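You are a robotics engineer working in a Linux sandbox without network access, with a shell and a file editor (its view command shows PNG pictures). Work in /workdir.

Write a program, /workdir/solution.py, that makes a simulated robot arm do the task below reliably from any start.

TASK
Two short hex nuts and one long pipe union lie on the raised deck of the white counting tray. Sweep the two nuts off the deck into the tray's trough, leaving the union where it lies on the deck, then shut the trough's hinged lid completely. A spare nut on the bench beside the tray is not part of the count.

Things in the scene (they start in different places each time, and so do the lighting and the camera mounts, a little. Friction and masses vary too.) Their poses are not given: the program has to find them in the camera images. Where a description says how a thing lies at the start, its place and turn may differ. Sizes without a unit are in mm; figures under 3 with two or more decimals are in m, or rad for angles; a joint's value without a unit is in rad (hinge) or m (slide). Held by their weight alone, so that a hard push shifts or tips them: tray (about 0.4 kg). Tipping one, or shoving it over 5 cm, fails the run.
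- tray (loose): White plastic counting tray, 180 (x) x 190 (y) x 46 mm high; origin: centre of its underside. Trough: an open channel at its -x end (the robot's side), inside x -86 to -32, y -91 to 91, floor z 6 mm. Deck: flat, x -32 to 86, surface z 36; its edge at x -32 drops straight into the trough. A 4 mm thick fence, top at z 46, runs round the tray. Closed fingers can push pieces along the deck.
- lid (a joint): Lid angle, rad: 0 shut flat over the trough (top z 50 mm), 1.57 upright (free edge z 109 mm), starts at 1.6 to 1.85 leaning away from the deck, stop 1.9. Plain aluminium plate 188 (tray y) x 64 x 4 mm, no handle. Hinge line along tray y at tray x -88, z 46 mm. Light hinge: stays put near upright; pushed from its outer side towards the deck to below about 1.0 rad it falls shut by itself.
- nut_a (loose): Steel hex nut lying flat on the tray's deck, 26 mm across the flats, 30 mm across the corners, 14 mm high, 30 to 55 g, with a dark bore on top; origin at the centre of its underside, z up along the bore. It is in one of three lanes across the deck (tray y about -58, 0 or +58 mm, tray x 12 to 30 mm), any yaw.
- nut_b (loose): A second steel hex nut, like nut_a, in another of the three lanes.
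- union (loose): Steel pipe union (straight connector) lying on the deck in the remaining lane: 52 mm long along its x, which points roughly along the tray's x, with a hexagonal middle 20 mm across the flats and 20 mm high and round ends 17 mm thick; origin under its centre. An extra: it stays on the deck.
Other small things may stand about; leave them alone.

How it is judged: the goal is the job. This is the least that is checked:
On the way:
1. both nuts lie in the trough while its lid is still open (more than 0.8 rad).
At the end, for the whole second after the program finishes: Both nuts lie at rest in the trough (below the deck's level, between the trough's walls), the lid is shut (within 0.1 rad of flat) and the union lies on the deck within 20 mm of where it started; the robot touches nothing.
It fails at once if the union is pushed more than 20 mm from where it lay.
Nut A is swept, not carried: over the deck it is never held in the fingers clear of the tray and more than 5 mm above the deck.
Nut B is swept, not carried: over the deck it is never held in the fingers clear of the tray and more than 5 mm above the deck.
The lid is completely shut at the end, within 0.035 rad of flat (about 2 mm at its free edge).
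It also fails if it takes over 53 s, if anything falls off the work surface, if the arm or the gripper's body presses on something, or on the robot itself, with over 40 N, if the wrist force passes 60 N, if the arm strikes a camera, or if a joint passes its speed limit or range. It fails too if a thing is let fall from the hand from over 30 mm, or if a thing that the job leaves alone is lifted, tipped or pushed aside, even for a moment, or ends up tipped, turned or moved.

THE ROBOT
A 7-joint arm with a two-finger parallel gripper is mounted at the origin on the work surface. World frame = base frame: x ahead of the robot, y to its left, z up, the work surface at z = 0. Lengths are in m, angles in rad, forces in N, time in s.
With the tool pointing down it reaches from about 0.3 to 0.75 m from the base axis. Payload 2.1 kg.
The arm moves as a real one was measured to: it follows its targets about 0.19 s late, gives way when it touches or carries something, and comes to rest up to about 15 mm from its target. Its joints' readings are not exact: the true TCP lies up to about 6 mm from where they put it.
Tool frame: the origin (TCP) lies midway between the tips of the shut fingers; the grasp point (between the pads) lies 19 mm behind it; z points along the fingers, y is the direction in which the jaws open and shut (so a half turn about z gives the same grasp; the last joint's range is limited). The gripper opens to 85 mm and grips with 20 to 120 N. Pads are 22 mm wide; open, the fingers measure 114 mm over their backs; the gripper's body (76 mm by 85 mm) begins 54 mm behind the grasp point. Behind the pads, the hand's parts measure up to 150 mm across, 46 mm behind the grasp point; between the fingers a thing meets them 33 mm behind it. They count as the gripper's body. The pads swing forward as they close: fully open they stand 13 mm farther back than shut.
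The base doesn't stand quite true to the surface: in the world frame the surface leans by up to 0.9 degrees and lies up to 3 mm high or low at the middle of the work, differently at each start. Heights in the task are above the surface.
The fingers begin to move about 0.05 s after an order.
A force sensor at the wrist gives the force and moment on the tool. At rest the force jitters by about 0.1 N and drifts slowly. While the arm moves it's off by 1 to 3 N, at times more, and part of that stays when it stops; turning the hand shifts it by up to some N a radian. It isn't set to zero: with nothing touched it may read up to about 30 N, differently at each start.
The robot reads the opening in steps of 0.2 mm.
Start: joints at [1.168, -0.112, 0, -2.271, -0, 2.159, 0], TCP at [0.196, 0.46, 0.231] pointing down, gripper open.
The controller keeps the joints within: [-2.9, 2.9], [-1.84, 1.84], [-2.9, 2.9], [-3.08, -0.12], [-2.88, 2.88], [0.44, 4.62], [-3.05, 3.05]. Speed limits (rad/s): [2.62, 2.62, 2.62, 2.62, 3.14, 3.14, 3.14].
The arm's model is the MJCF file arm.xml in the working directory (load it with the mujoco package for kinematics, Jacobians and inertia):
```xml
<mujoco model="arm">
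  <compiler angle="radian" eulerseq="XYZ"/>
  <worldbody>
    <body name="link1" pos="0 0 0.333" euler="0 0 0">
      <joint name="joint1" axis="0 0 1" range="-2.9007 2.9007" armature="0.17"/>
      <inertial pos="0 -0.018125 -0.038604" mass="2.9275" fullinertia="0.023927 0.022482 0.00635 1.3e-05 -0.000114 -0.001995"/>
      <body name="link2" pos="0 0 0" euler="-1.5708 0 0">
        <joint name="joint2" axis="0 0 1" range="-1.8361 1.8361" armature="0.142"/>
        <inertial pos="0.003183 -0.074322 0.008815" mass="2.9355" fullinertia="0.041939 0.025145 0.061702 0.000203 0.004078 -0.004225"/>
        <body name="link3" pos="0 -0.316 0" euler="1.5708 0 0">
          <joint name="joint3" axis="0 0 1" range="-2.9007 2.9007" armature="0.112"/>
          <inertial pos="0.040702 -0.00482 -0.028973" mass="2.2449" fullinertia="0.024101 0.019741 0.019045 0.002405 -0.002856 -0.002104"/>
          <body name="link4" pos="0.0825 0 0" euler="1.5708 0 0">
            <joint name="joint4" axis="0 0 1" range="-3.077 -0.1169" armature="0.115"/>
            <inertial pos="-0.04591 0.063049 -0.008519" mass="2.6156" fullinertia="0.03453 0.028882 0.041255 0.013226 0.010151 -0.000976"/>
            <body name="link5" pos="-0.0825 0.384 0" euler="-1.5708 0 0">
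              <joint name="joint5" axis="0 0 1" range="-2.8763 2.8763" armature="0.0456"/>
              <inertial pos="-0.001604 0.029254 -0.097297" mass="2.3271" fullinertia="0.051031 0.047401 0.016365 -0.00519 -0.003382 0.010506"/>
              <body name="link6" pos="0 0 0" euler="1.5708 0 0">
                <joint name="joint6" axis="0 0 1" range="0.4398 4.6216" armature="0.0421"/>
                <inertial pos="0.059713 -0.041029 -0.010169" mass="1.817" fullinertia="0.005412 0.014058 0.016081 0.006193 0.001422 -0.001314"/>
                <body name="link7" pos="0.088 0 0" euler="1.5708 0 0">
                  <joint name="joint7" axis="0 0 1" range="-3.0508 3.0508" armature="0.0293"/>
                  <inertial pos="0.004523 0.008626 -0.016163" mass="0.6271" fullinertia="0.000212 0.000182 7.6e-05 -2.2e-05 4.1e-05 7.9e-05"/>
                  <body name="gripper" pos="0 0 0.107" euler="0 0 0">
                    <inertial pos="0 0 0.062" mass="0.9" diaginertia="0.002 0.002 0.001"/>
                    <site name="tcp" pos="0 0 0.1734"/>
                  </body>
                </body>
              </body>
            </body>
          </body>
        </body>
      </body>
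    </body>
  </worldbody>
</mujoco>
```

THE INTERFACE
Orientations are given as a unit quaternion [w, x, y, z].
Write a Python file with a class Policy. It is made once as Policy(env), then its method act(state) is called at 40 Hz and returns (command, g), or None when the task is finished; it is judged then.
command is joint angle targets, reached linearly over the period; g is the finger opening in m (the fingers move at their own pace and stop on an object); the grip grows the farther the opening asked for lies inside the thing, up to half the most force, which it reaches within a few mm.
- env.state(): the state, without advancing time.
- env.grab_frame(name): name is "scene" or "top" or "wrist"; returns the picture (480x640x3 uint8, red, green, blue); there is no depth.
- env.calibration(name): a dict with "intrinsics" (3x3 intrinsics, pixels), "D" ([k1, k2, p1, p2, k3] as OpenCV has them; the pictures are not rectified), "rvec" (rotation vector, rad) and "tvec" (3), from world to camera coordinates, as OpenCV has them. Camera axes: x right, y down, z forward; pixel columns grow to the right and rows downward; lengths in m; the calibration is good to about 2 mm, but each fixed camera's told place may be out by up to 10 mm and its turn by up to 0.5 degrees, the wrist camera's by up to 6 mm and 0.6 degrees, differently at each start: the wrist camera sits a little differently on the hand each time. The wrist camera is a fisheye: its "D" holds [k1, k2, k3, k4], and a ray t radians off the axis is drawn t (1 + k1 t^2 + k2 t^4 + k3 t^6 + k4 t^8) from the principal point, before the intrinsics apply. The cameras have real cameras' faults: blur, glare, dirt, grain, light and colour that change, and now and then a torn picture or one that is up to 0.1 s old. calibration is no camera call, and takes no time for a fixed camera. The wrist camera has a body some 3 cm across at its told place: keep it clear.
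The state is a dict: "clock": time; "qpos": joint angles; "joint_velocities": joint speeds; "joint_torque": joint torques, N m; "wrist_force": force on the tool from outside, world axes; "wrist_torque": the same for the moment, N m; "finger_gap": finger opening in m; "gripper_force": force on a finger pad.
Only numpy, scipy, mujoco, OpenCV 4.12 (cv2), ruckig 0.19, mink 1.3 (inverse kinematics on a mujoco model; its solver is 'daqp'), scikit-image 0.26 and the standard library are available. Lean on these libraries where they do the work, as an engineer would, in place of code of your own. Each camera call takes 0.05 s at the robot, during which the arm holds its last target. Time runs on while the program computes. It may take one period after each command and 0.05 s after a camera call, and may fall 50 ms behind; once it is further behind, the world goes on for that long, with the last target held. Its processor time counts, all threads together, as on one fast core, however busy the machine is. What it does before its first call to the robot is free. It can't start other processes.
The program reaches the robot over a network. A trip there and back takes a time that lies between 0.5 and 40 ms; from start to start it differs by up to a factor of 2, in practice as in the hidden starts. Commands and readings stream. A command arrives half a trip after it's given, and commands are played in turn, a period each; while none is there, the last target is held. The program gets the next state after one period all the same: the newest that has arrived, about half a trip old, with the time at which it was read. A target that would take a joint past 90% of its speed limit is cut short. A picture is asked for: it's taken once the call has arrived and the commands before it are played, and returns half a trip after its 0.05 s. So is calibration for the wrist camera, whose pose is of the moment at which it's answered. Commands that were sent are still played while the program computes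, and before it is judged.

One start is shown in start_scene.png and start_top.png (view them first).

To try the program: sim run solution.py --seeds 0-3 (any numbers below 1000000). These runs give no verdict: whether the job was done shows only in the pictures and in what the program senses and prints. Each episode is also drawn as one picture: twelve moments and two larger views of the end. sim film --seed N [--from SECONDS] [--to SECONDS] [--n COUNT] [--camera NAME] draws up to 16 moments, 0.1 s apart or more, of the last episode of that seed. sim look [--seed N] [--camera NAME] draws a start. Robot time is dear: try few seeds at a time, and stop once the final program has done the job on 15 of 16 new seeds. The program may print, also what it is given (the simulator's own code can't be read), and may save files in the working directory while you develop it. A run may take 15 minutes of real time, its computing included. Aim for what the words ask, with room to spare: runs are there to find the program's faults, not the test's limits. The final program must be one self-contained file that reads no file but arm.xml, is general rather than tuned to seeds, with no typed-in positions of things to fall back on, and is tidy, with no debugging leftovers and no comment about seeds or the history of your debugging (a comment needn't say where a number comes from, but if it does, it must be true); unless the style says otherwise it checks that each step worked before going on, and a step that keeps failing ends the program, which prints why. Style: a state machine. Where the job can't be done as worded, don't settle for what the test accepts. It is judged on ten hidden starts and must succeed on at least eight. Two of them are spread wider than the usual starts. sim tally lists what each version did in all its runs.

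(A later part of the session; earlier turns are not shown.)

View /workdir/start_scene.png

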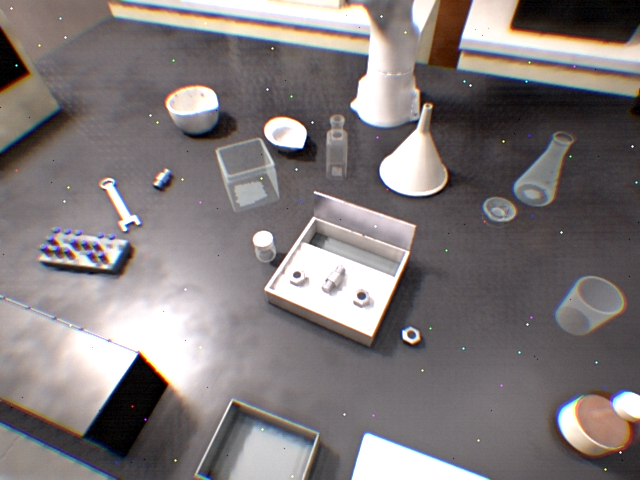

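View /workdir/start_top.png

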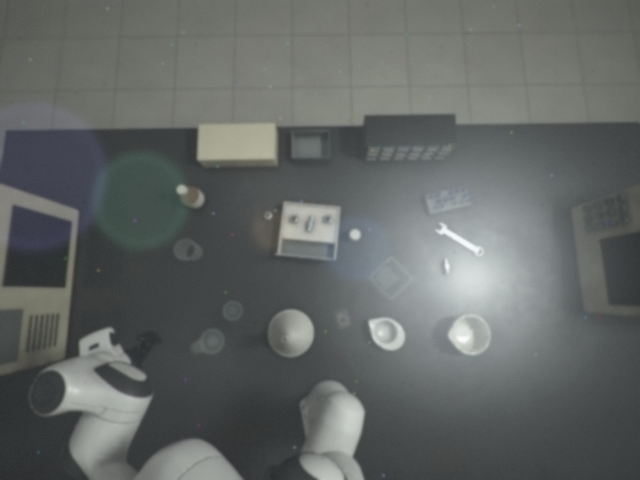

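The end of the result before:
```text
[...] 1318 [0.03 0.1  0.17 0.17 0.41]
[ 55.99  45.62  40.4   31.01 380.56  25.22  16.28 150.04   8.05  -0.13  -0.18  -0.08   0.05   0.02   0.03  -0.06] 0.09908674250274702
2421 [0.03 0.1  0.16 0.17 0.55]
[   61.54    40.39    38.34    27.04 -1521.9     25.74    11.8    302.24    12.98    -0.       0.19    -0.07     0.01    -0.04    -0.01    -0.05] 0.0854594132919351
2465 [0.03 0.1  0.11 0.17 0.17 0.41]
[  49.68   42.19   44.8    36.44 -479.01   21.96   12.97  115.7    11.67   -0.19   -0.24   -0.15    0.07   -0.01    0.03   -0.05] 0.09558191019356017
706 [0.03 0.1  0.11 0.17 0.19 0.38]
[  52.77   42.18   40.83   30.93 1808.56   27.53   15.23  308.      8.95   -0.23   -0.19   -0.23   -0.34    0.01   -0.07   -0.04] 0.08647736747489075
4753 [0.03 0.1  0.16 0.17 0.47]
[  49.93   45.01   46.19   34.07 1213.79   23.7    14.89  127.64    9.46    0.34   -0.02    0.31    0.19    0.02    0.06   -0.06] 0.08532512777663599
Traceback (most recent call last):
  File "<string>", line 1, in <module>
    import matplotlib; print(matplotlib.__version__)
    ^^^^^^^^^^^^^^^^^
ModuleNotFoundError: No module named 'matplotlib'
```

```bash
cd /workdir; cat > dev/id2.py <<'E'
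import pickle,cv2,numpy as np,mujoco
np.set_printoptions(precision=2,suppress=True,linewidth=200)
m=mujoco.MjModel.from_xml_path('arm.xml'); d=mujoco.MjData(m)
for n in (1318,2421,2465,706,4753):
  D=pickle.load(open(f'data/e_{n}.pkl','rb')); L=D['log']
  t=np.array([l[0]['clock'] for l in L]); q=np.array([l[0]['qpos'] for l in L]); v=np.array([l[0]['joint_velocities'] for l in L]); tau=np.array([l[0]['joint_torque'] for l in L]); qc=np.array([l[1] for l in L])
  G=[];Js=[];Ms=[]
  for i in range(len(L)):
    d.qpos[:]=q[i]; d.qvel[:]=v[i]; mujoco.mj_forward(m,d); G.append(d.qfrc_bias.copy()); J=np.zeros((6,7)); mujoco.mj_jac(m,d,J[:3],J[3:],d.xpos[-1],m.nbody-1); Js.append(J); M=np.zeros((7,7)); mujoco.mj_fullM(m,M,d.qM) if hasattr(d,'qM') else mujoco.mj_fullM(m,d,M); Ms.append(M)
  r=tau-np.array(G); best=None
  for lag in np.arange(0.02,0.12,0.005):
    e=np.stack([np.interp(t-lag,t,qc[:,j]) for j in range(7)],1)-q
    A=[];b=[]
    for i in range(5,len(L)):
      J=Js[i]; A.append(np.c_[np.diag(e[i]),J[:3].T@J[:3]@e[i],J[3:].T@J[3:]@e[i],-np.diag(v[i]),-J[:3].T@J[:3]@v[i],-J[3:].T@J[3:]@v[i],np.eye(7)]); b.append(r[i])
    A=np.vstack(A); b=np.hstack(b); x=np.linalg.lstsq(A,b,rcond=None)[0]; s=np.std(A@x-b)
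    if best is None or s<best[0]: best=(s,lag,x)
  s,lag,x=best; print(n,round(s,3),round(lag,3),'K',x[:9],'D',x[9:18],'b',x[18:])
  a=np.gradient(v,t,axis=0); f=r-np.einsum('nij,nj->ni',np.array(Ms),a)
  for sg in (1,-1):
    print('  fric',sg,np.array([np.median(f[sg*v[:,j]>0.02,j]) if (sg*v[:,j]>0.02).any() else np.nan for j in range(7)]))
E
python dev/id2.py
```

```text
Traceback (most recent call last):
  File "/workdir/dev/id2.py", line 9, in <module>
    d.qpos[:]=q[i]; d.qvel[:]=v[i]; mujoco.mj_forward(m,d); G.append(d.qfrc_bias.copy()); J=np.zeros((6,7)); mujoco.mj_jac(m,d,J[:3],J[3:],d.xpos[-1],m.nbody-1); Js.append(J); M=np.zeros((7,7)); mujoco.mj_fullM(m,M,d.qM) if hasattr(d,'qM') else mujoco.mj_fullM(m,d,M); Ms.append(M)
                                                                                                                                                                                                   ~~~~~~~~~~~~~~~^^^^^^^^^^
TypeError: mj_fullM(): incompatible function arguments. The following argument types are supported:
    1. (m: mujoco._structs.MjModel, d: mujoco._structs.MjData, dst: typing.Annotated[numpy.typing.NDArray[numpy.float64], "[m, n]", "flags.writeable", "flags.c_contiguous"]) -> None

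Invoked with: <mujoco._structs.MjModel object at 0x7ff354dcdb30>, array([[0., 0., 0., 0., 0., 0., 0.],
       [0., 0., 0., 0., 0., 0., 0.],
       [0., 0., 0., 0., 0., 0., 0.],
       [0., 0., 0., 0., 0., 0., 0.],
       [0., 0., 0., 0., 0., 0., 0.],
       [0., 0., 0., 0., 0., 0., 0.],
       [0., 0., 0., 0., 0., 0., 0.]]), array([ 1.41,  2.09, -0.01,  1.41, -0.01,  1.25,  1.25, -0.02, -0.96, -0.02,  0.08,  0.02,  0.01, -0.01,  0.01,  0.11,  0.  ,  0.19, -0.  , -0.13, -0.  ,  0.03,  0.  ,  0.  , -0.  , -0.  , -0.  ,
       -0.  ])
```

```bash
cd /workdir; sed -i "s/mujoco.mj_fullM(m,M,d.qM) if hasattr(d,'qM') else //" dev/id2.py; python dev/id2.py
```

```text
1318 0.091 0.105 K [ 39.88  30.43  53.38  24.85 720.74  25.3   12.77 373.8   12.2 ] D [ 5.39  7.72  2.62  5.56 -4.74  2.45  1.38 37.52  1.95] b [-0.31  0.   -0.29  0.01  0.04  0.02 -0.04]
  fric 1 [0.52 0.29 0.44 1.15  nan 0.65 0.38]
  fric -1 [-0.64 -1.93  0.09 -0.78   nan -0.6  -0.41]
2421 0.099 0.095 K [ 43.64  29.2   61.    24.65  81.98  23.79   9.83 386.8   15.54] D [ 5.86  7.59  2.29  5.45  0.7   2.38  1.5  39.8   2.43] b [ 0.01  0.23 -0.09  0.1   0.02  0.03 -0.04]
  fric 1 [0.85 0.63 0.68 1.26  nan 0.63 0.41]
  fric -1 [-0.46 -1.88 -0.05 -0.6    nan -0.62 -0.42]
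2465 0.107 0.105 K [ 42.05  30.48  50.49  25.25 924.96  25.66  13.46 373.19  11.98] D [ 5.6   7.71  0.99  5.72 -2.47  2.52  1.68 37.62  1.88] b [-0.36 -0.03 -0.33  0.    0.03  0.02 -0.04]
  fric 1 [0.36 0.25 0.3  1.1   nan 0.63 0.39]
  fric -1 [-0.71 -1.9   0.09 -0.84   nan -0.61 -0.4 ]
706 0.127 0.11 K [ 43.99  30.22  48.21  24.54 462.08  26.26  12.43 389.14  12.24] D [ 5.49  7.88 -0.97  5.42 -0.26  2.57  1.7  38.71  1.92] b [-0.19 -0.18 -0.18 -0.17  0.01 -0.01 -0.03]
  fric 1 [0.58 0.03 0.43 0.93  nan 0.58 0.4 ]
  fric -1 [-0.73 -2.03  0.42 -0.98   nan -0.67 -0.41]
4753 0.073 0.095 K [ 39.14  29.2   57.12  24.96 259.19  24.41  10.12 379.94  14.5 ] D [ 5.29  7.43  2.98  5.73 -0.27  2.37  1.06 37.91  2.22] b [ 0.05  0.19 -0.02  0.1   0.02  0.02 -0.03]
  fric 1 [0.98 0.5  0.84 1.27  nan 0.68 0.39]
  fric -1 [-0.31 -1.76  0.02 -0.65   nan -0.56 -0.4 ]
```

```bash
cd /workdir; cat > dev/v2.py <<'E'
import pickle,cv2,numpy as np
rows=[]
for t in 'AE':
  r=[]
  for n in (1318,2421,2465,706,4753):
    D=pickle.load(open(f'data/e_{n}.pkl','rb'))
    S={(s['tag'],s['cam']):s for s in D['shots']}
    im=S[t,'wrist']['im'][265:375,310:438]
    im=(255*(im/255.)**0.6).astype(np.uint8)
    r.append(cv2.resize(im,None,fx=3,fy=3,interpolation=cv2.INTER_NEAREST))
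  rows.append(np.hstack(r))
r=[]
for n in (1318,2465,706):
    D=pickle.load(open(f'data/e_{n}.pkl','rb'))
    S={(s['tag'],s['cam']):s for s in D['shots']}
    r.append(S['E','wrist']['im'])
rows.append(np.hstack(r))
cv2.imwrite('pics/m.png',np.vstack(rows)[...,::-1])
E
python dev/v2.py
```

View /workdir/pics/m.png

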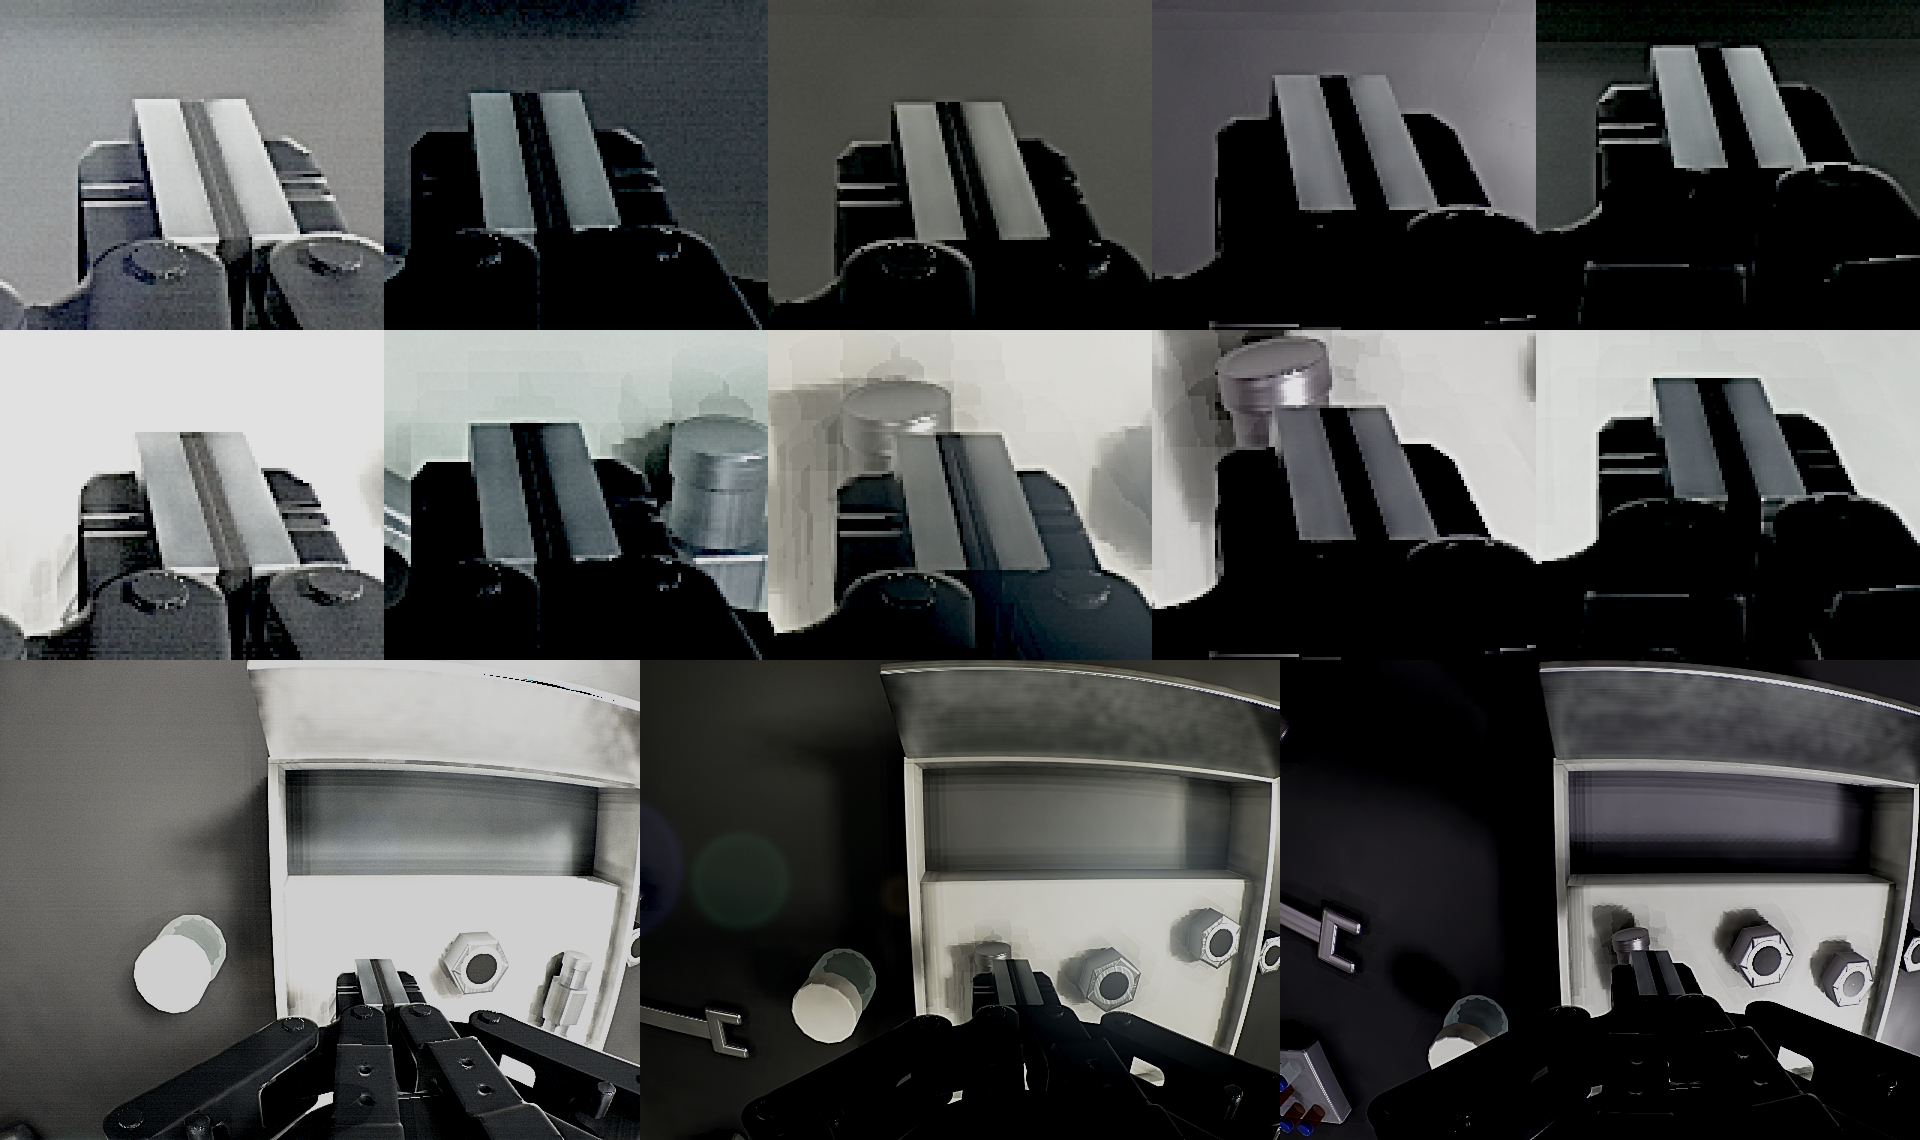

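```bash
cd /workdir; cat > solution.py <<'E'
"""Sweep two nuts off a counting tray's deck into its trough, then shut the lid.

The fixed cameras find the tray roughly, the wrist camera finds it and the nuts
exactly, and a light touch finds the height of the deck. The closed fingers
push each nut towards the robot, so the wrist camera keeps it in view.

Lengths are in m. Places called "on the tray" are in the tray's own frame.
"""
from collections import deque

import cv2
import mink
import mujoco
import numpy as np
from ruckig import InputParameter, Ruckig, Synchronization, Trajectory
from scipy.ndimage import gaussian_filter1d, map_coordinates
from scipy.optimize import least_squares
from scipy.spatial.transform import Rotation

PERIOD = 0.025

# The tray and its pieces, in the tray's frame.
HALF_X, HALF_Y = 0.090, 0.095
RIM_Z, DECK_Z, FLOOR_Z = 0.046, 0.036, 0.006
FENCE = 0.004
EDGE_X = -0.032
LANES = (-0.058, 0.0, 0.058)
PIECE_X = 0.021
NUT_RADIUS, NUT_TOP_Z, BORE_RADIUS = 0.015, 0.050, 0.0075
HINGE_X, LID_WIDTH, LID_TOP_Z = -0.088, 0.064, 0.050

# The closed fingers, in the tool's frame.
PAD_HALF = 0.011
PAD_SLIT_HALF = 0.0016
TIP = np.array([-PAD_HALF, 0.0, 0.0])


class Failure(Exception):
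    """The job cannot go on; the message says why."""


# ---------------------------------------------------------------- geometry

def pose(rotation, position):
    matrix = np.eye(4)
    matrix[:3, :3], matrix[:3, 3] = rotation, position
    return matrix


def apply(matrix, points):
    return np.asarray(points) @ matrix[:3, :3].T + matrix[:3, 3]


def yaw_of(matrix):
    return np.arctan2(matrix[1, 0], matrix[0, 0])


def plane_grid(xs, ys, z):
    """Points of a level plane; rows run along x and columns along y."""
    x, y = np.meshgrid(xs, ys, indexing="ij")
    return np.stack([x, y, np.full_like(x, z)], -1)


# ------------------------------------------------------------------ vision

class View:
    """A grey picture with the model and the world pose of its camera."""

    def __init__(self, image, calibration, fisheye):
        self.grey = cv2.cvtColor(cv2.medianBlur(image, 3), cv2.COLOR_RGB2GRAY).astype(np.float32)
        self.intrinsics, self.distortion = calibration["intrinsics"], calibration["D"]
        self.fisheye = fisheye
        self.camera = np.linalg.inv(pose(cv2.Rodrigues(calibration["rvec"])[0], calibration["tvec"]))

    def project(self, frame, points):
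        """Pixels of points given in the frame whose world pose is `frame`."""
        local = apply(np.linalg.inv(self.camera) @ frame, points).reshape(-1, 1, 3)
        model = cv2.fisheye if self.fisheye else cv2
        pixels = model.projectPoints(local, np.zeros(3), np.zeros(3), self.intrinsics, self.distortion)[0]
        return pixels.reshape(np.shape(points)[:-1] + (2,))

    def sample(self, frame, points):
        """Brightness at points, on a square-root scale that evens out the grain."""
        pixels = self.project(frame, points)
        values = map_coordinates(self.grey, [pixels[..., 1], pixels[..., 0]], order=1, mode="nearest")
        return np.sqrt(values + 4.0)


def match_tray(view, xs, ys, yaws):
    """Best level tray pose among the given places and turns, and its correlation."""
    step, half = xs[1] - xs[0], 0.135
    n = round(half / step)

    def detail(image):
        return image - cv2.GaussianBlur(image, (0, 0), 0.036 / step)

    wide_xs, wide_ys = (a[0] + step * np.arange(-n, len(a) + n) for a in (xs, ys))
    plan = detail(view.sample(np.eye(4), plane_grid(wide_xs, wide_ys, RIM_Z - 0.004)))
    offsets = step * np.arange(-n, n + 1)
    grid = plane_grid(offsets, offsets, 0.0)
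    best_score, best = -1.0, None
    for yaw in yaws:
        turn = Rotation.from_euler("z", yaw).as_matrix()
        x, y, _ = np.moveaxis(grid @ turn, -1, 0)
        template = ((abs(x) < HALF_X) & (abs(y) < HALF_Y)).astype(np.float32)
        template[(x > FENCE - HALF_X) & (x < EDGE_X) & (abs(y) < HALF_Y - FENCE)] = 0.3
        for lane in LANES:
            template[np.hypot(x - PIECE_X, y - lane) < NUT_RADIUS] = 0.5
        template = detail(cv2.GaussianBlur(template, (0, 0), 1.2))
        _, score, _, (j, i) = cv2.minMaxLoc(cv2.matchTemplate(plan, template, cv2.TM_CCOEFF_NORMED))
        if score > best_score:
            best_score, best = score, pose(turn, [xs[i], ys[j], 0.0])
    return best, best_score


def tray_outline():
    """Points on the tray's clearest edges, their bright-to-dark normals and edge numbers."""
    along_x, along_y = np.linspace(-0.075, 0.082, 30), np.linspace(-0.080, 0.080, 30)
    edges = [(plane_grid(along_x, [HALF_Y], RIM_Z), (0, 1, 0)),
             (plane_grid(along_x, [-HALF_Y], RIM_Z), (0, -1, 0)),
             (plane_grid([HALF_X], along_y, RIM_Z), (1, 0, 0)),
             (plane_grid([EDGE_X], along_y, DECK_Z), (-1, 0, 0))]
    points = np.vstack([grid.reshape(-1, 3) for grid, _ in edges])
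    normals = np.repeat([normal for _, normal in edges], len(along_x), axis=0).astype(float)
    return points, normals, np.repeat(np.arange(len(edges)), len(along_x))


def fit_tray(view, guess):
    """Tray pose fitted to its edges, or None if the picture does not bear it out."""
    points, normals, edge = tray_outline()
    prior_weight = np.array([10.0, 10.0, 30.0, 100.0, 100.0, 3.0])

    def moved(change):
        return guess @ pose(Rotation.from_rotvec(change[3:]).as_matrix(), change[:3])

    def misses(change, seen):
        """How far from its edge each sight line crosses that edge's level, in mm."""
        to_tray = np.linalg.inv(moved(change))
        eye = apply(to_tray, view.camera[:3, 3])
        rays = apply(to_tray, seen) - eye
        hits = eye + rays * ((points[:, 2] - eye[2]) / rays[:, 2])[:, None]
        return 1e3 * np.sum((hits - points) * normals, axis=1)

    change = np.zeros(6)
    for reach in (0.010, 0.005, 0.002):
        offsets = np.arange(-reach - 0.001, reach + 0.001, 0.0002)
        lines = points[:, None] + offsets[None, :, None] * normals[:, None]
        fall = -gaussian_filter1d(view.sample(moved(change), lines), 3, axis=1, order=1)
        seen = apply(moved(change), lines[np.arange(len(lines)), fall.argmax(1)])
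        change = least_squares(lambda c: np.r_[misses(c, seen), prior_weight * c], change,
                               loss="cauchy", f_scale=200 * reach, x_scale=0.01).x
    agree = (abs(misses(change, seen)) < 0.7) & (fall.max(1) > 0.02)
    shares = np.sort(np.bincount(edge, agree) / np.bincount(edge))
    return moved(change) if shares[0] > 0.2 and shares[1] > 0.5 else None


def find_bore(view, tray, x_range, y_range):
    """Centre on the tray of the roundest bore-sized edge in an area, and its roundness (0 to 1)."""
    step = 0.0004
    n = round(BORE_RADIUS / step) + 5
    xs, ys = (np.arange(low - n * step, high + n * step, step) for low, high in (x_range, y_range))
    plan = cv2.GaussianBlur(view.sample(tray, plane_grid(xs, ys, NUT_TOP_Z)), (0, 0), 1.2)
    slope_x, slope_y = np.gradient(plan)
    size = np.hypot(slope_x, slope_y) + 0.08
    x, y = np.mgrid[-n:n + 1, -n:n + 1] + 1e-6
    radius = np.hypot(x, y)
    ring = np.exp(-0.5 * (radius - BORE_RADIUS / step) ** 2)
    ring /= ring.sum()
    outward = sum(cv2.filter2D(slope / size, -1, ring * axis / radius)
                  for slope, axis in ((slope_x, x), (slope_y, y)))
    roundness = abs(outward)[n:-n, n:-n]  # glare can make the bore the brighter part
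    i, j = np.unravel_index(roundness.argmax(), roundness.shape)
    return np.array([xs[i + n], ys[j + n]]), roundness[i, j]


def find_tip_shift(view, tool):
    """Shift of the wrist camera, in the tool's frame, that puts the fingertips where they are seen.

    The closed pads show as two light stripes with a dark slit, which ends at the tip.
    Returns the shift and the correlation with that pattern.
    """
    sight = TIP - apply(np.linalg.inv(tool), view.camera[:3, 3])
    across = np.linalg.svd(sight[None])[2][1:]
    y, z = np.meshgrid(np.linspace(-0.005, 0.005, 15), np.linspace(-0.012, 0.009, 15))
    patch = TIP + np.stack([np.zeros_like(y), y, z], -1)
    pattern = np.tanh((abs(y) - PAD_SLIT_HALF) / 0.0004) * (1 - np.tanh(z / 0.001))
    pattern -= pattern.mean(1, keepdims=True)
    pattern /= np.linalg.norm(pattern)
    shift = np.zeros(3)
    for steps in (np.linspace(-0.009, 0.009, 27), np.linspace(-0.001, 0.001, 11)):
        shifts = shift + plane_grid(steps, steps, 0.0).reshape(-1, 3)[:, :2] @ across
        values = view.sample(tool, patch - shifts[:, None, None])
        values -= values.mean(2, keepdims=True)
        scores = np.sum(values * pattern, axis=(1, 2)) / (np.linalg.norm(values, axis=(1, 2)) + 0.5)
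        shift = shifts[scores.argmax()]
    return shift, scores.max()


# --------------------------------------------------------------------- arm

class Arm:
    """Straight moves of the downward tool, with the arm's lag and friction made up for."""

    # The arm acts as springs and dampers at the joints and at the flange (fitted to its torques).
    JOINT_SPRING = np.diag([40.0, 30, 50, 25, 35, 25, 10])
    JOINT_DAMPER = np.diag([4.0, 6, 5, 5, 3, 2, 1])
    FLANGE_SPRING = np.diag([400.0] * 3 + [15.0] * 3)
    FLANGE_DAMPER = np.diag([37.0] * 3 + [2.0] * 3)
    FRICTION = np.array([0.55, 1.0, 0.3, 0.9, 0.25, 0.58, 0.38])
    DELAY_STEPS = 4
    GAIN, INTEGRAL_GAIN, MAX_TRIM = 1.0, 4.0, 0.06
    SLIP = 0.001

    def __init__(self):
        self.model = mujoco.MjModel.from_xml_path("arm.xml")
        self.data = mujoco.MjData(self.model)
        self.plan = mink.Configuration(self.model)
        self.reach = mink.FrameTask("tcp", "site", position_cost=1.0, orientation_cost=0.5)
        self.elbow = mink.PostureTask(self.model, cost=[0, 0, 0.01, 0, 0, 0, 0])
        self.elbow.set_target(np.zeros(7))
        self.planned = deque(maxlen=self.DELAY_STEPS + 1)
        self.forces = deque(maxlen=4)
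        self.trim, self.direction = np.zeros(7), np.zeros(7)
        self.state = self.tool = self.target = None
        self.error = np.zeros(3)

    def sense(self, state):
        self.state = state
        self.data.qpos[:] = state["qpos"]
        mujoco.mj_forward(self.model, self.data)
        self.tool = pose(self.data.site("tcp").xmat.reshape(3, 3), self.data.site("tcp").xpos)
        self.forces.append(state["wrist_force"])
        if self.target is None:
            self.target = np.r_[self.tool[:3, 3], yaw_of(self.tool)]
            self.plan.update(state["qpos"])
            self.planned.extend([(self.plan.q, self.target)] * self.planned.maxlen)

    def force(self):
        return np.mean(self.forces, axis=0)

    def command(self, target):
        """Joint targets for the next period that take the tool to (x, y, z, yaw)."""
        self.target = target
        down = mink.SO3.from_rpy_radians(np.pi, 0.0, target[3])
        self.reach.set_target(mink.SE3.from_rotation_and_translation(down, target[:3]))
        for _ in range(2):
            self.plan.integrate_inplace(mink.solve_ik(self.plan, [self.reach, self.elbow], 1.0, "daqp", 1e-8), 1.0)
        joints = self.plan.q
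        speed = (joints - self.planned[-1][0]) / PERIOD
        self.planned.append((joints, target))

        due_joints, due = self.planned[0]
        self.error = due[:3] - self.tool[:3, 3]
        jacobian = np.zeros((6, 7))
        mujoco.mj_jacBody(self.model, self.data, jacobian[:3], jacobian[3:], self.model.body("gripper").id)
        miss = np.linalg.pinv(jacobian) @ jacobian @ (due_joints - self.state["qpos"])
        trust = 1.0 / (1.0 + np.sum(speed ** 2) / 0.3 ** 2)
        self.trim = np.clip(self.trim + self.INTEGRAL_GAIN * PERIOD * trust * miss, -self.MAX_TRIM, self.MAX_TRIM)
        self.direction = np.clip(self.direction + speed * PERIOD / self.SLIP, -1.0, 1.0)

        spring = self.JOINT_SPRING + jacobian.T @ self.FLANGE_SPRING @ jacobian
        damper = self.JOINT_DAMPER + jacobian.T @ self.FLANGE_DAMPER @ jacobian
        lead = np.linalg.solve(spring, damper @ speed + self.FRICTION * self.direction)
        return joints + lead + self.GAIN * trust * miss + self.trim

    def path(self, goal, speed):
        """Targets, one a period, along the straight line to the goal."""
        request, trajectory = InputParameter(4), Trajectory(4)
        request.current_position, request.target_position = self.target, goal
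        request.max_velocity = [speed] * 3 + [1.2]
        request.max_acceleration = [0.5] * 3 + [2.0]
        request.max_jerk = [2.5] * 3 + [8.0]
        request.synchronization = Synchronization.Phase
        Ruckig(4).calculate(request, trajectory)
        times = np.arange(PERIOD, trajectory.duration + PERIOD, PERIOD)
        return [np.array(trajectory.at_time(min(t, trajectory.duration))[0]) for t in times]
E
cat > dev/armsim.py <<'E'
import sys; sys.path.insert(0,'.')
import numpy as np, mujoco, solution as S
from collections import deque
np.set_printoptions(precision=1,suppress=True,linewidth=200)
class Sim:
    def __init__(s,seed):
        r=np.random.default_rng(seed); s.r=r
        s.m=mujoco.MjModel.from_xml_path('arm.xml'); s.m.opt.timestep=0.0025; s.m.opt.gravity[:]=0; s.m.opt.integrator=3
        s.m.dof_frictionloss[:]=np.array([.6,1.1,.35,.95,.3,.62,.4])*r.uniform(.85,1.2,7); s.m.dof_solimp[:,:2]=.999; s.m.dof_solref[:,0]=.005
        s.m.dof_damping[:]=[1,1,0,.5,0,.3,.2]
        s.bias=np.array([0,.8,-.2,-.2,0,0,0])+r.normal(0,.15,7)*[1,1,1,1,.2,.2,.1]
        s.d=mujoco.MjData(s.m); s.d.qpos[:]=[1.168,-.112,0,-2.271,0,2.159,0]; s.buf=deque([s.d.qpos.copy()]*int(r.integers(26,38))); s.last=s.d.qpos.copy()
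    def state(s): return dict(qpos=s.d.qpos+s.r.normal(0,1e-5,7),wrist_force=np.zeros(3),joint_velocities=s.d.qvel.copy())
    def step(s,c):
        A=S.Arm
        for i in range(10):
            s.buf.append(s.last+(c-s.last)*(i+1)/10); qc=s.buf.popleft()
            mujoco.mj_step1(s.m,s.d); J=np.zeros((6,7)); mujoco.mj_jacBody(s.m,s.d,J[:3],J[3:],s.m.nbody-1)
            s.d.qfrc_applied[:]=(A.JOINT_SPRING+J.T@A.FLANGE_SPRING@J)@(qc-s.d.qpos)-(A.JOINT_DAMPER+J.T@A.FLANGE_DAMPER@J)@s.d.qvel+s.bias+s.d.qfrc_bias
            mujoco.mj_step2(s.m,s.d)
        s.last=c
def run(seed,verbose=False):
    sim=Sim(seed); a=S.Arm(); a.sense(sim.state()); r=np.random.default_rng(seed+100)
    x,y,t=r.uniform(.48,.64),r.uniform(-.12,.12),r.uniform(-.4,.4)
    W=lambda u,v,z: np.array([x+u*np.cos(t)-v*np.sin(t),y+u*np.sin(t)+v*np.cos(t),z,t])
    Rz=np.array([[np.cos(t),np.sin(t),0],[-np.sin(t),np.cos(t),0],[0,0,1]])
    out=[]
    for g,v,h in [(W(.062,.017,.165),.35,16),(W(.06,.058,.065),.2,10),(W(.06,.058,.036),.02,8),(W(.06,.058,.041),.03,12),(W(.03,.06,.041),.04,10),(W(.0,.057,.041),.04,10),(W(-.022,.057,.041),.04,10),(W(-.015,.057,.075),.2,0),(W(.062,.017,.165),.2,16)]:
        E=[]; P=a.path(g,v)
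        for p in P+[g]*h:
            sim.step(a.command(p)); a.sense(sim.state()); E.append(1e3*Rz@a.error)
        E=np.array(E); out.append(np.r_[abs(E).max(0),abs(E[-1]),abs(sim.d.qvel).max()*1e3,len(P)/40])
    return np.array(out)
if __name__=='__main__':
  for G,I,SL,DS in [(1,4,.001,4),(0.5,2,.001,4),(1,2,.001,4),(1.5,4,.001,4),(1,4,.0003,4),(1,4,.003,4),(1,4,.001,3),(0.5,4,.001,4)]:
    S.Arm.GAIN,S.Arm.INTEGRAL_GAIN,S.Arm.SLIP,S.Arm.DELAY_STEPS=G,I,SL,DS
    R=np.array([run(s) for s in range(6)]); print(G,I,SL,DS); print(np.c_[R.mean(0),R.max(0)])
E
python dev/armsim.py
```

```bash
cd /workdir; cat > dev/vt.py <<'E'
import sys; sys.path.insert(0,'.')
import pickle,cv2,numpy as np,time, solution as S
from scipy.spatial.transform import Rotation as Ro
np.set_printoptions(precision=1,suppress=True,linewidth=200)
a=S.Arm(); rows=[]
for n in (1318,2421,2465,706,4753):
    D=pickle.load(open(f'data/e_{n}.pkl','rb')); SS={(s['tag'],s['cam']):s for s in D['shots']}
    for cam in ('scene','top'):
        s=SS['start',cam]; t=time.process_time(); T,sc=S.match_tray(S.View(s['im'],s['c'],False),np.arange(.3,.78,.003),np.arange(-.4,.4,.003),np.radians(np.arange(-60,61,3))); print(n,cam,1e3*T[:3,3],np.degrees(S.yaw_of(T)).round(1),round(sc,2),round(time.process_time()-t,2))
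    for tag in ['A','A2','B','C','D','E']:
        s=SS[tag,'wrist']; a.sense(s['st']); v=S.View(s['im'],s['c'],True)
        t=time.process_time(); sh,sc=S.find_tip_shift(v,a.tool); print('  ',tag,'tip',1e3*sh,round(sc,2),round(time.process_time()-t,2),end=' ')
        if tag in 'CDE': print(); continue
        v.camera[:3,3]+=a.tool[:3,:3]@sh; t=time.process_time()
        k=np.arange(-.04,.04,.002); G,sc=S.match_tray(v,T[0,3]+k,T[1,3]+k,S.yaw_of(T)+np.radians(np.arange(-8,9,2)))
        F=S.fit_tray(v,G); print('match',1e3*G[:2,3],round(sc,2),'fit',1e3*F[:3,3],Ro.from_matrix(F[:3,:3]).as_euler('xyz',degrees=True),end=' ')
        for l in S.LANES:
            c,r=S.find_bore(v,F,(-.03,.07),(l-.029,l+.029)); print(1e3*c,round(r,2),end=' ')
        print(round(time.process_time()-t,2))
        if tag=='B': rows.append((v.sample(F,S.plane_grid(np.arange(-.1,.1,.0004),np.arange(-.1,.1,.0004),.05))**2).clip(0,255))
rows.append(rows[0]*0)
cv2.imwrite('pics/m.png',np.vstack([np.hstack(rows[:3]),np.hstack(rows[3:])]))
E
python dev/vt.py
```

```text
1 4 0.001 4
[[  8.4  11.6   5.4   2.    0.6   0.4  31.9   2.3  11.8  13.4   5.9   2.8   1.2   1.2  49.8   2.4]
 [  9.1   3.5   9.7   7.5   1.4   4.3  98.9   1.1  10.7   4.8  11.2  10.    3.6   5.9 154.5   1.1]
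 [  6.8   1.6   4.5   1.    0.2   1.3  21.    1.7   9.2   3.5   6.6   2.3   0.3   2.6  51.8   1.6]
 [  2.1   0.5   4.8   1.5   0.3   3.5  35.7   0.4   3.7   1.1   6.7   3.    1.1   4.2  69.6   0.4]
 [  4.    1.7   5.3   2.6   0.4   0.4  13.5   1.    6.    2.5   5.8   3.7   1.1   1.5  25.8   1. ]
 [  4.    1.3   2.5   1.4   0.2   1.4   8.7   1.    4.5   2.5   5.6   2.2   0.5   3.   14.7   1. ]
 [  3.4   0.8   3.9   0.7   0.3   2.9   3.7   0.8   4.1   1.4   5.8   1.    0.7   4.1   6.4   0.8]
 [  4.6   1.3   7.3   4.5   0.4   6.9  74.1   0.8   5.5   1.8   8.5   5.5   0.8   7.3 144.1   0.8]
 [  8.8   4.3  11.    0.6   1.1   4.7  46.4   1.1  11.3   4.9  12.4   1.6   2.7   5.8  59.5   1.1]]
0.5 2 0.001 4
[[ 8.9 11.   5.7  3.5  2.3  1.8 11.3  2.3 13.4 13.3  6.1  5.2  3.8  2.7 18.1  2.4]
 [ 7.7  4.3 10.5  4.1  1.   1.  15.2  1.1  9.3  5.5 12.9  6.   2.1  1.6 40.8  1.1]
 [ 5.2  1.3  3.9  1.   0.3  0.9  6.2  1.7  6.4  2.1  4.7  1.3  0.7  1.2  8.9  1.6]
 [ 1.7  0.4  3.2  1.   0.2  2.9 11.8  0.4  3.   0.7  3.8  2.4  0.4  3.5 26.   0.4]
 [ 3.1  1.3  3.2  2.4  0.2  0.3  5.1  1.   3.8  1.7  4.   3.2  0.5  0.5 12.2  1. ]
 [ 3.   0.8  1.6  1.5  0.2  0.5  2.6  1.   3.2  1.   1.9  1.9  0.5  0.8  7.2  1. ]
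 [ 2.9  0.8  1.6  1.3  0.2  1.   5.5  0.8  3.3  1.2  1.9  1.5  0.5  1.1 12.7  0.8]
 [ 3.3  1.2  6.6  3.3  0.8  6.5 52.8  0.8  4.4  2.   6.9  4.3  1.4  6.9 93.6  0.8]
 [ 7.9  4.6  7.9  0.9  1.   4.2  3.8  1.1 10.   5.4  9.   2.2  1.5  4.7 11.7  1.1]]
1 2 0.001 4
[[ 8.7 10.6  5.6  3.3  0.7  1.2 14.3  2.3 13.  12.7  6.   4.1  1.   2.  22.2  2.4]
 [ 6.7  3.4  9.5  5.1  1.1  2.2 25.6  1.1  8.   4.1 11.4  7.4  2.1  3.5 65.6  1.1]
 [ 5.5  1.3  3.   0.6  0.2  0.9  5.6  1.7  7.3  2.3  3.8  0.9  0.4  1.3 10.4  1.6]
 [ 1.3  0.3  4.   0.9  0.1  3.2 25.6  0.4  2.4  0.5  4.9  1.4  0.2  4.  42.7  0.4]
 [ 3.2  1.8  3.6  2.2  0.4  0.4  5.2  1.   3.7  2.7  4.2  3.3  1.   0.7 10.5  1. ]
 [ 3.   0.8  1.2  1.3  0.2  0.4  1.3  1.   3.7  1.   1.7  1.8  0.4  0.7  3.3  1. ]
 [ 3.1  0.7  1.7  1.1  0.2  1.4  3.3  0.8  3.5  1.   2.4  1.4  0.4  1.7  8.9  0.8]
 [ 3.4  1.3  7.2  3.2  0.7  7.1 42.8  0.8  4.4  2.2  7.5  4.4  1.   7.5 98.3  0.8]
 [ 7.   4.3  8.7  0.9  0.7  3.9 26.2  1.1  8.9  5.1 10.2  1.6  1.6  4.8 40.9  1.1]]
1.5 4 0.001 4
[[   8.2   11.2    5.3    2.     3.9    0.9   21.3    2.3   11.6   13.1    5.8    4.1    5.8    1.7   41.5    2.4]
 [   9.2    5.9    8.9    5.2    1.8    4.7  127.2    1.1   11.3    8.9   10.     8.5    4.     7.5  183.7    1.1]
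 [   5.4    7.8    5.1    1.9    5.7    0.8   80.6    1.7    9.2   21.3    7.1    5.4   17.1    1.5  279.3    1.6]
 [   5.7   11.3    5.7    4.2    7.1    2.7  146.1    0.4   18.7   41.4    8.3   17.6   32.5    3.6  409.6    0.4]
 [   9.8   16.5    3.8    6.4   13.5    0.4  157.9    1.    30.3   61.5    4.9   26.6   55.     0.7  480.3    1. ]
 [  13.5   24.6    2.4    7.4   16.2    0.7  328.6    1.    57.2  104.     4.1   29.6   55.8    1.6 1601.7    1. ]
 [  28.8   42.8    3.3   24.4   38.3    3.   469.3    0.8  137.9  202.1    5.2  137.9  202.1    4.7 1857.3    0.8]
 [  45.9   77.2    7.8    7.5   17.5    7.8 1117.     0.8  223.5  369.9    8.2   20.7   62.8    8.2 5654.5    0.8]
 [  81.9   97.7   10.     6.6   27.6    2.1  354.2    1.1  407.8  462.2   14.2   27.   139.1    3.9 1755.7    1.1]]
1 4 0.0003 4
[[  8.3  11.6   5.3   2.    0.5   0.4  32.    2.3  11.7  13.4   5.8   2.8   1.2   1.2  49.7   2.4]
 [  8.8   3.7  10.2   7.6   1.4   4.5  95.1   1.1  10.2   4.7  11.9   9.8   3.3   6.6 154.6   1.1]
 [  6.9   1.9   4.7   2.    0.6   2.6  13.6   1.7   9.2   3.2   7.3   2.5   1.1   3.8  27.3   1.6]
 [  4.8   1.4   4.7   4.8   1.3   2.8  13.3   0.4   5.9   2.6   5.8   5.9   2.6   4.   27.3   0.4]
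 [  5.2   2.3   5.3   2.    0.6   1.5  18.1   1.    6.4   3.    5.9   3.    0.9   3.   36.5   1. ]
 [  3.4   1.3   4.7   2.1   0.2   1.   10.1   1.    3.9   2.1   5.8   3.    0.5   2.2  15.4   1. ]
 [  3.8   1.    4.1   0.6   0.3   3.1   4.3   0.8   4.5   1.6   6.    1.1   0.7   4.5   7.5   0.8]
 [  4.2   0.7   7.1   4.    0.4   6.7  76.9   0.8   5.    1.3   8.    4.9   0.8   7.1 143.9   0.8]
 [  8.8   4.1  11.3   0.6   1.1   4.8  46.5   1.1  11.5   5.1  12.5   1.7   2.5   5.9  61.8   1.1]]
1 4 0.003 4
[[  8.5  11.6   5.5   1.9   0.6   0.5  31.9   2.3  11.9  13.5   5.9   2.8   1.2   1.2  49.9   2.4]
 [  9.6   3.6   9.6   7.2   1.4   4.1 108.4   1.1  11.9   5.1  11.4   9.8   3.7   5.2 153.9   1.1]
 [  6.4   1.5   4.2   0.5   0.2   1.6  17.3   1.7   8.6   3.6   5.4   1.6   0.4   3.2  42.9   1.6]
 [  1.8   0.5   5.9   1.    0.3   4.7  53.    0.4   2.9   0.8   7.7   1.9   0.6   6.3  79.8   0.4]
 [  4.7   1.6   5.2   2.6   0.4   0.5  13.6   1.    5.9   2.9   5.6   3.8   1.2   1.6  26.7   1. ]
 [  3.9   1.7   2.9   1.5   0.2   1.3   7.3   1.    4.5   2.7   5.8   2.1   0.4   2.9  12.6   1. ]
 [  3.4   0.8   3.9   0.7   0.2   3.    4.9   0.8   4.1   1.3   5.8   1.    0.7   4.1   9.7   0.8]
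 [  5.1   1.9   8.2   5.    1.    7.8  71.5   0.8   6.1   3.    9.4   6.1   1.7   8.2 141.    0.8]
 [  9.    5.5  10.8   0.7   0.6   4.6  51.4   1.1  11.8   6.5  12.5   1.3   2.2   5.5  70.5   1.1]]
1 4 0.001 3
[[ 15.   13.9   5.4   2.1   1.2   0.3  40.8   2.3  20.   19.6   5.9   4.7   2.6   0.4  55.    2.4]
 [  9.7   4.9  12.6   7.6   1.7   4.9 122.3   1.1  11.4   6.3  14.2  10.2   3.9   6.7 191.    1.1]
 [  6.8   1.8   5.2   1.    0.3   1.7  20.5   1.7   9.1   3.8   7.8   2.2   0.6   3.7  57.5   1.6]
 [  2.3   0.7   5.6   1.8   0.4   4.   37.2   0.4   4.8   1.6   7.3   4.    1.2   4.6  67.1   0.4]
 [  4.8   1.7   5.5   3.2   0.4   0.4  20.4   1.    6.    2.3   6.    4.4   1.7   1.6  30.9   1. ]
 [  4.8   1.5   3.1   2.1   0.2   1.7   7.7   1.    5.1   2.7   6.    3.    0.3   3.4  16.2   1. ]
 [  4.5   0.9   4.6   0.8   0.3   3.4   5.6   0.8   5.    1.5   6.2   1.3   0.5   4.9  11.6   0.8]
 [  5.4   1.3   8.7   5.3   0.5   8.4  71.2   0.8   6.4   1.7   9.5   6.3   0.7   9.5 146.3   0.8]
 [ 11.6   5.4  14.3   0.8   1.2   5.   52.5   1.1  14.2   6.3  16.    1.5   3.2   6.1  67.2   1.1]]
0.5 4 0.001 4
[[  8.7  12.    5.5   2.6   3.7   1.   39.    2.3  12.1  13.8   5.9   3.9   5.2   1.6  54.    2.4]
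 [ 10.4   4.6  10.3   8.3   1.8   2.5  69.4   1.1  11.3   6.6  12.3  10.9   2.9   3.8  91.4   1.1]
 [  8.5   2.    3.9   0.7   0.2   1.3   9.8   1.7  10.9   3.    4.4   1.8   0.3   2.1  20.    1.6]
 [  1.4   0.5   4.2   0.8   0.2   3.9  17.5   0.4   2.5   0.8   5.8   2.    0.4   5.3  32.4   0.4]
 [  2.9   1.4   5.3   2.5   0.5   1.2  19.4   1.    3.8   2.    6.5   3.6   0.9   2.1  34.8   1. ]
 [  3.6   1.4   3.8   1.7   0.5   1.8   3.3   1.    4.3   2.5   5.    2.1   0.7   2.6   6.3   1. ]
 [  3.2   1.    4.2   0.5   0.2   2.5  12.6   0.8   3.7   1.3   5.1   0.9   0.4   3.2  15.8   0.8]
 [  4.    1.1   7.    4.    0.6   6.4  76.    0.8   4.7   1.4   7.5   4.7   1.    7.  120.1   0.8]
 [ 10.    4.9  10.9   1.    2.1   5.8  15.9   1.1  12.7   5.7  12.1   2.8   3.8   6.7  30.3   1.1]]
```

```text
1318 scene [540.  29.   0.] -21.0 0.62 2.09
1318 top [555.  35.   0.] -21.0 0.66 1.04
   A tip [-4.7  2.9  2.2] 0.96 0.64 match [551.  27.] 0.55 fit [549.8  26.4   7.2] [ -0.9  -0.5 -20. ] [ 26.8 -55.4] 0.91 [ 3.6 -1. ] 0.9 [42.8 43. ] 0.44 0.23
   A2 tip [-4.7  2.9  2.2] 0.96 0.11 match [551.  27.] 0.55 fit [549.8  26.4   7.2] [ -1.   -0.4 -20. ] [ 26.8 -55.4] 0.91 [ 3.6 -1. ] 0.9 [42.8 43. ] 0.44 0.19
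   B tip [-5.   3.   2.3] 0.95 0.05 match [551.  27.] 0.5 fit [549.6  28.5   6.4] [ -0.9  -0.5 -19.9] [ 26.8 -55.4] 0.91 [ 3.2 -1. ] 0.91 [12.  47.4] 0.43 0.2
   C tip [-4.9  3.   2.3] 0.96 0.05 
   D tip [-4.9  3.   2.3] 0.97 0.05 
   E tip [-4.9  3.   2.3] 0.95 0.05 
2421 scene [636.  35.   0.] 18.0 0.69 0.55
2421 top [618.  47.   0.] 18.0 0.81 0.15
   A tip [-4.1 -3.3  1.2] 0.96 0.21 match [630.  27.] 0.62 fit [628.6  25.4   3.7] [-1.   0.4 17.2] [ 18.  -58.6] 0.95 [  5.6 -10.6] 0.54 [33.2 60.6] 0.93 0.21
   A2 tip [-4.1 -3.3  1.2] 0.96 0.28 match [630.  27.] 0.62 fit [628.6  25.4   3.7] [-1.   0.4 17.2] [ 18.  -58.6] 0.95 [  6.4 -11.4] 0.56 [33.2 60.6] 0.93 0.21
   B tip [-4.2 -3.1  1.3] 0.96 0.05 match [630.  29.] 0.58 fit [628.3  26.7   3.3] [-0.9  0.4 17.4] [ 18.  -58.6] 0.94 [  3.2 -11.4] 0.55 [33.2 60.6] 0.94 0.22
   C tip [-4.7 -3.1  1.5] 0.78 0.05 
   D tip [-4.2 -3.1  1.3] 0.96 0.05 
   E tip [-4.2 -3.1  1.3] 0.95 0.04 
2465 scene [513. -34.   0.] -15.0 0.66 0.27
2465 top [519. -46.   0.] -18.0 0.79 0.16
   A tip [-5.   1.4  2.1] 0.97 0.05 match [513. -52.] 0.65 fit [512.  -51.3   0.1] [  0.1  -0.5 -17.4] [ 40.8 -61. ] 0.58 [17.2  1. ] 0.94 [-2.  60.6] 0.94 0.2
   A2 tip [-5.   1.4  2.1] 0.97 0.05 match [513. -52.] 0.65 fit [512.  -51.3   0.1] [  0.1  -0.5 -17.4] [ 40.8 -61. ] 0.57 [17.2  1. ] 0.94 [-2.  60.6] 0.94 0.2
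   B tip [-5.   1.4  2.1] 0.97 0.04 match [513. -50.] 0.56 fit [512.  -50.1  -0.2] [  0.1  -0.3 -17.2] [ 40.4 -65. ] 0.6 [17.2  1. ] 0.93 [-2.  60.6] 0.92 0.23
   C tip [-5.4  1.6  2.3] 0.97 0.05 
   D tip [-5.3  1.6  2.3] 0.96 0.05 
   E tip [-5.1  1.4  2.2] 0.74 0.05 
706 scene [522. -67.   0.] 3.0 0.66 0.21
706 top [510. -79.   0.] 3.0 0.8 0.14
   A tip [-2.   1.5  1. ] 0.96 0.05 match [512. -81.] 0.57 fit [510.9 -81.1   2.7] [-1.  -1.   2.6] [-15.2 -69.8] 0.53 [2.4 2.6] 0.95 [19.6 58.6] 0.93 0.21
   A2 tip [-2.   1.5  1. ] 0.96 0.05 match [512. -81.] 0.57 fit [511.  -81.1   2.7] [-1.  -1.   2.6] [-15.2 -69.8] 0.54 [2.4 2.6] 0.95 [19.6 58.6] 0.93 0.21
   B tip [-2.4  1.6  1.1] 0.95 0.05 match [512. -79.] 0.45 fit [510.7 -79.4   2.1] [-1.  -1.1  2.7] [ 32.8 -61.8] 0.54 [2.4 2.6] 0.95 [19.6 58.6] 0.92 0.21
   C tip [-2.4  1.6  1.1] 0.95 0.05 
   D tip [-2.4  1.6  1.1] 0.94 0.05 
   E tip [-4.   2.2  1.8] 0.76 0.05 
4753 scene [522. 116.   0.] -18.0 0.55 0.2
4753 top [522. 113.   0.] -18.0 0.86 0.18
   A tip [ 1.2  0.6 -0.4] 0.96 0.05 match [534. 109.] 0.62 fit [533.5 108.    2.1] [ -0.9  -0.4 -17.2] [ 33.6 -56.6] 0.94 [9.6 8.6] 0.53 [50.4 52.2] 0.96 0.24
   A2 tip [ 1.2  0.6 -0.4] 0.97 0.07 match [534. 109.] 0.62 fit [533.5 108.    2.1] [ -0.9  -0.4 -17.2] [ 33.6 -56.6] 0.94 [9.6 8.6] 0.54 [50.4 52.2] 0.96 0.22
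   B tip [ 1.1  0.6 -0.4] 0.97 0.05 match [534. 111.] 0.58 fit [533.  109.7   1.8] [ -1.   -0.4 -17.1] [ 33.6 -57. ] 0.92 [45.2  6.6] 0.52 [50.4 52.2] 0.95 0.25
   C tip [ 1.1  0.6 -0.4] 0.84 0.04 
   D tip [ 0.7  0.6 -0.2] 0.93 0.05 
   E tip [ 0.9  0.6 -0.3] 0.94 0.05 
[ WARN:0@14.943] global loadsave.cpp:1063 imwrite_ Unsupported depth image for selected encoder is fallbacked to CV_8U.
```

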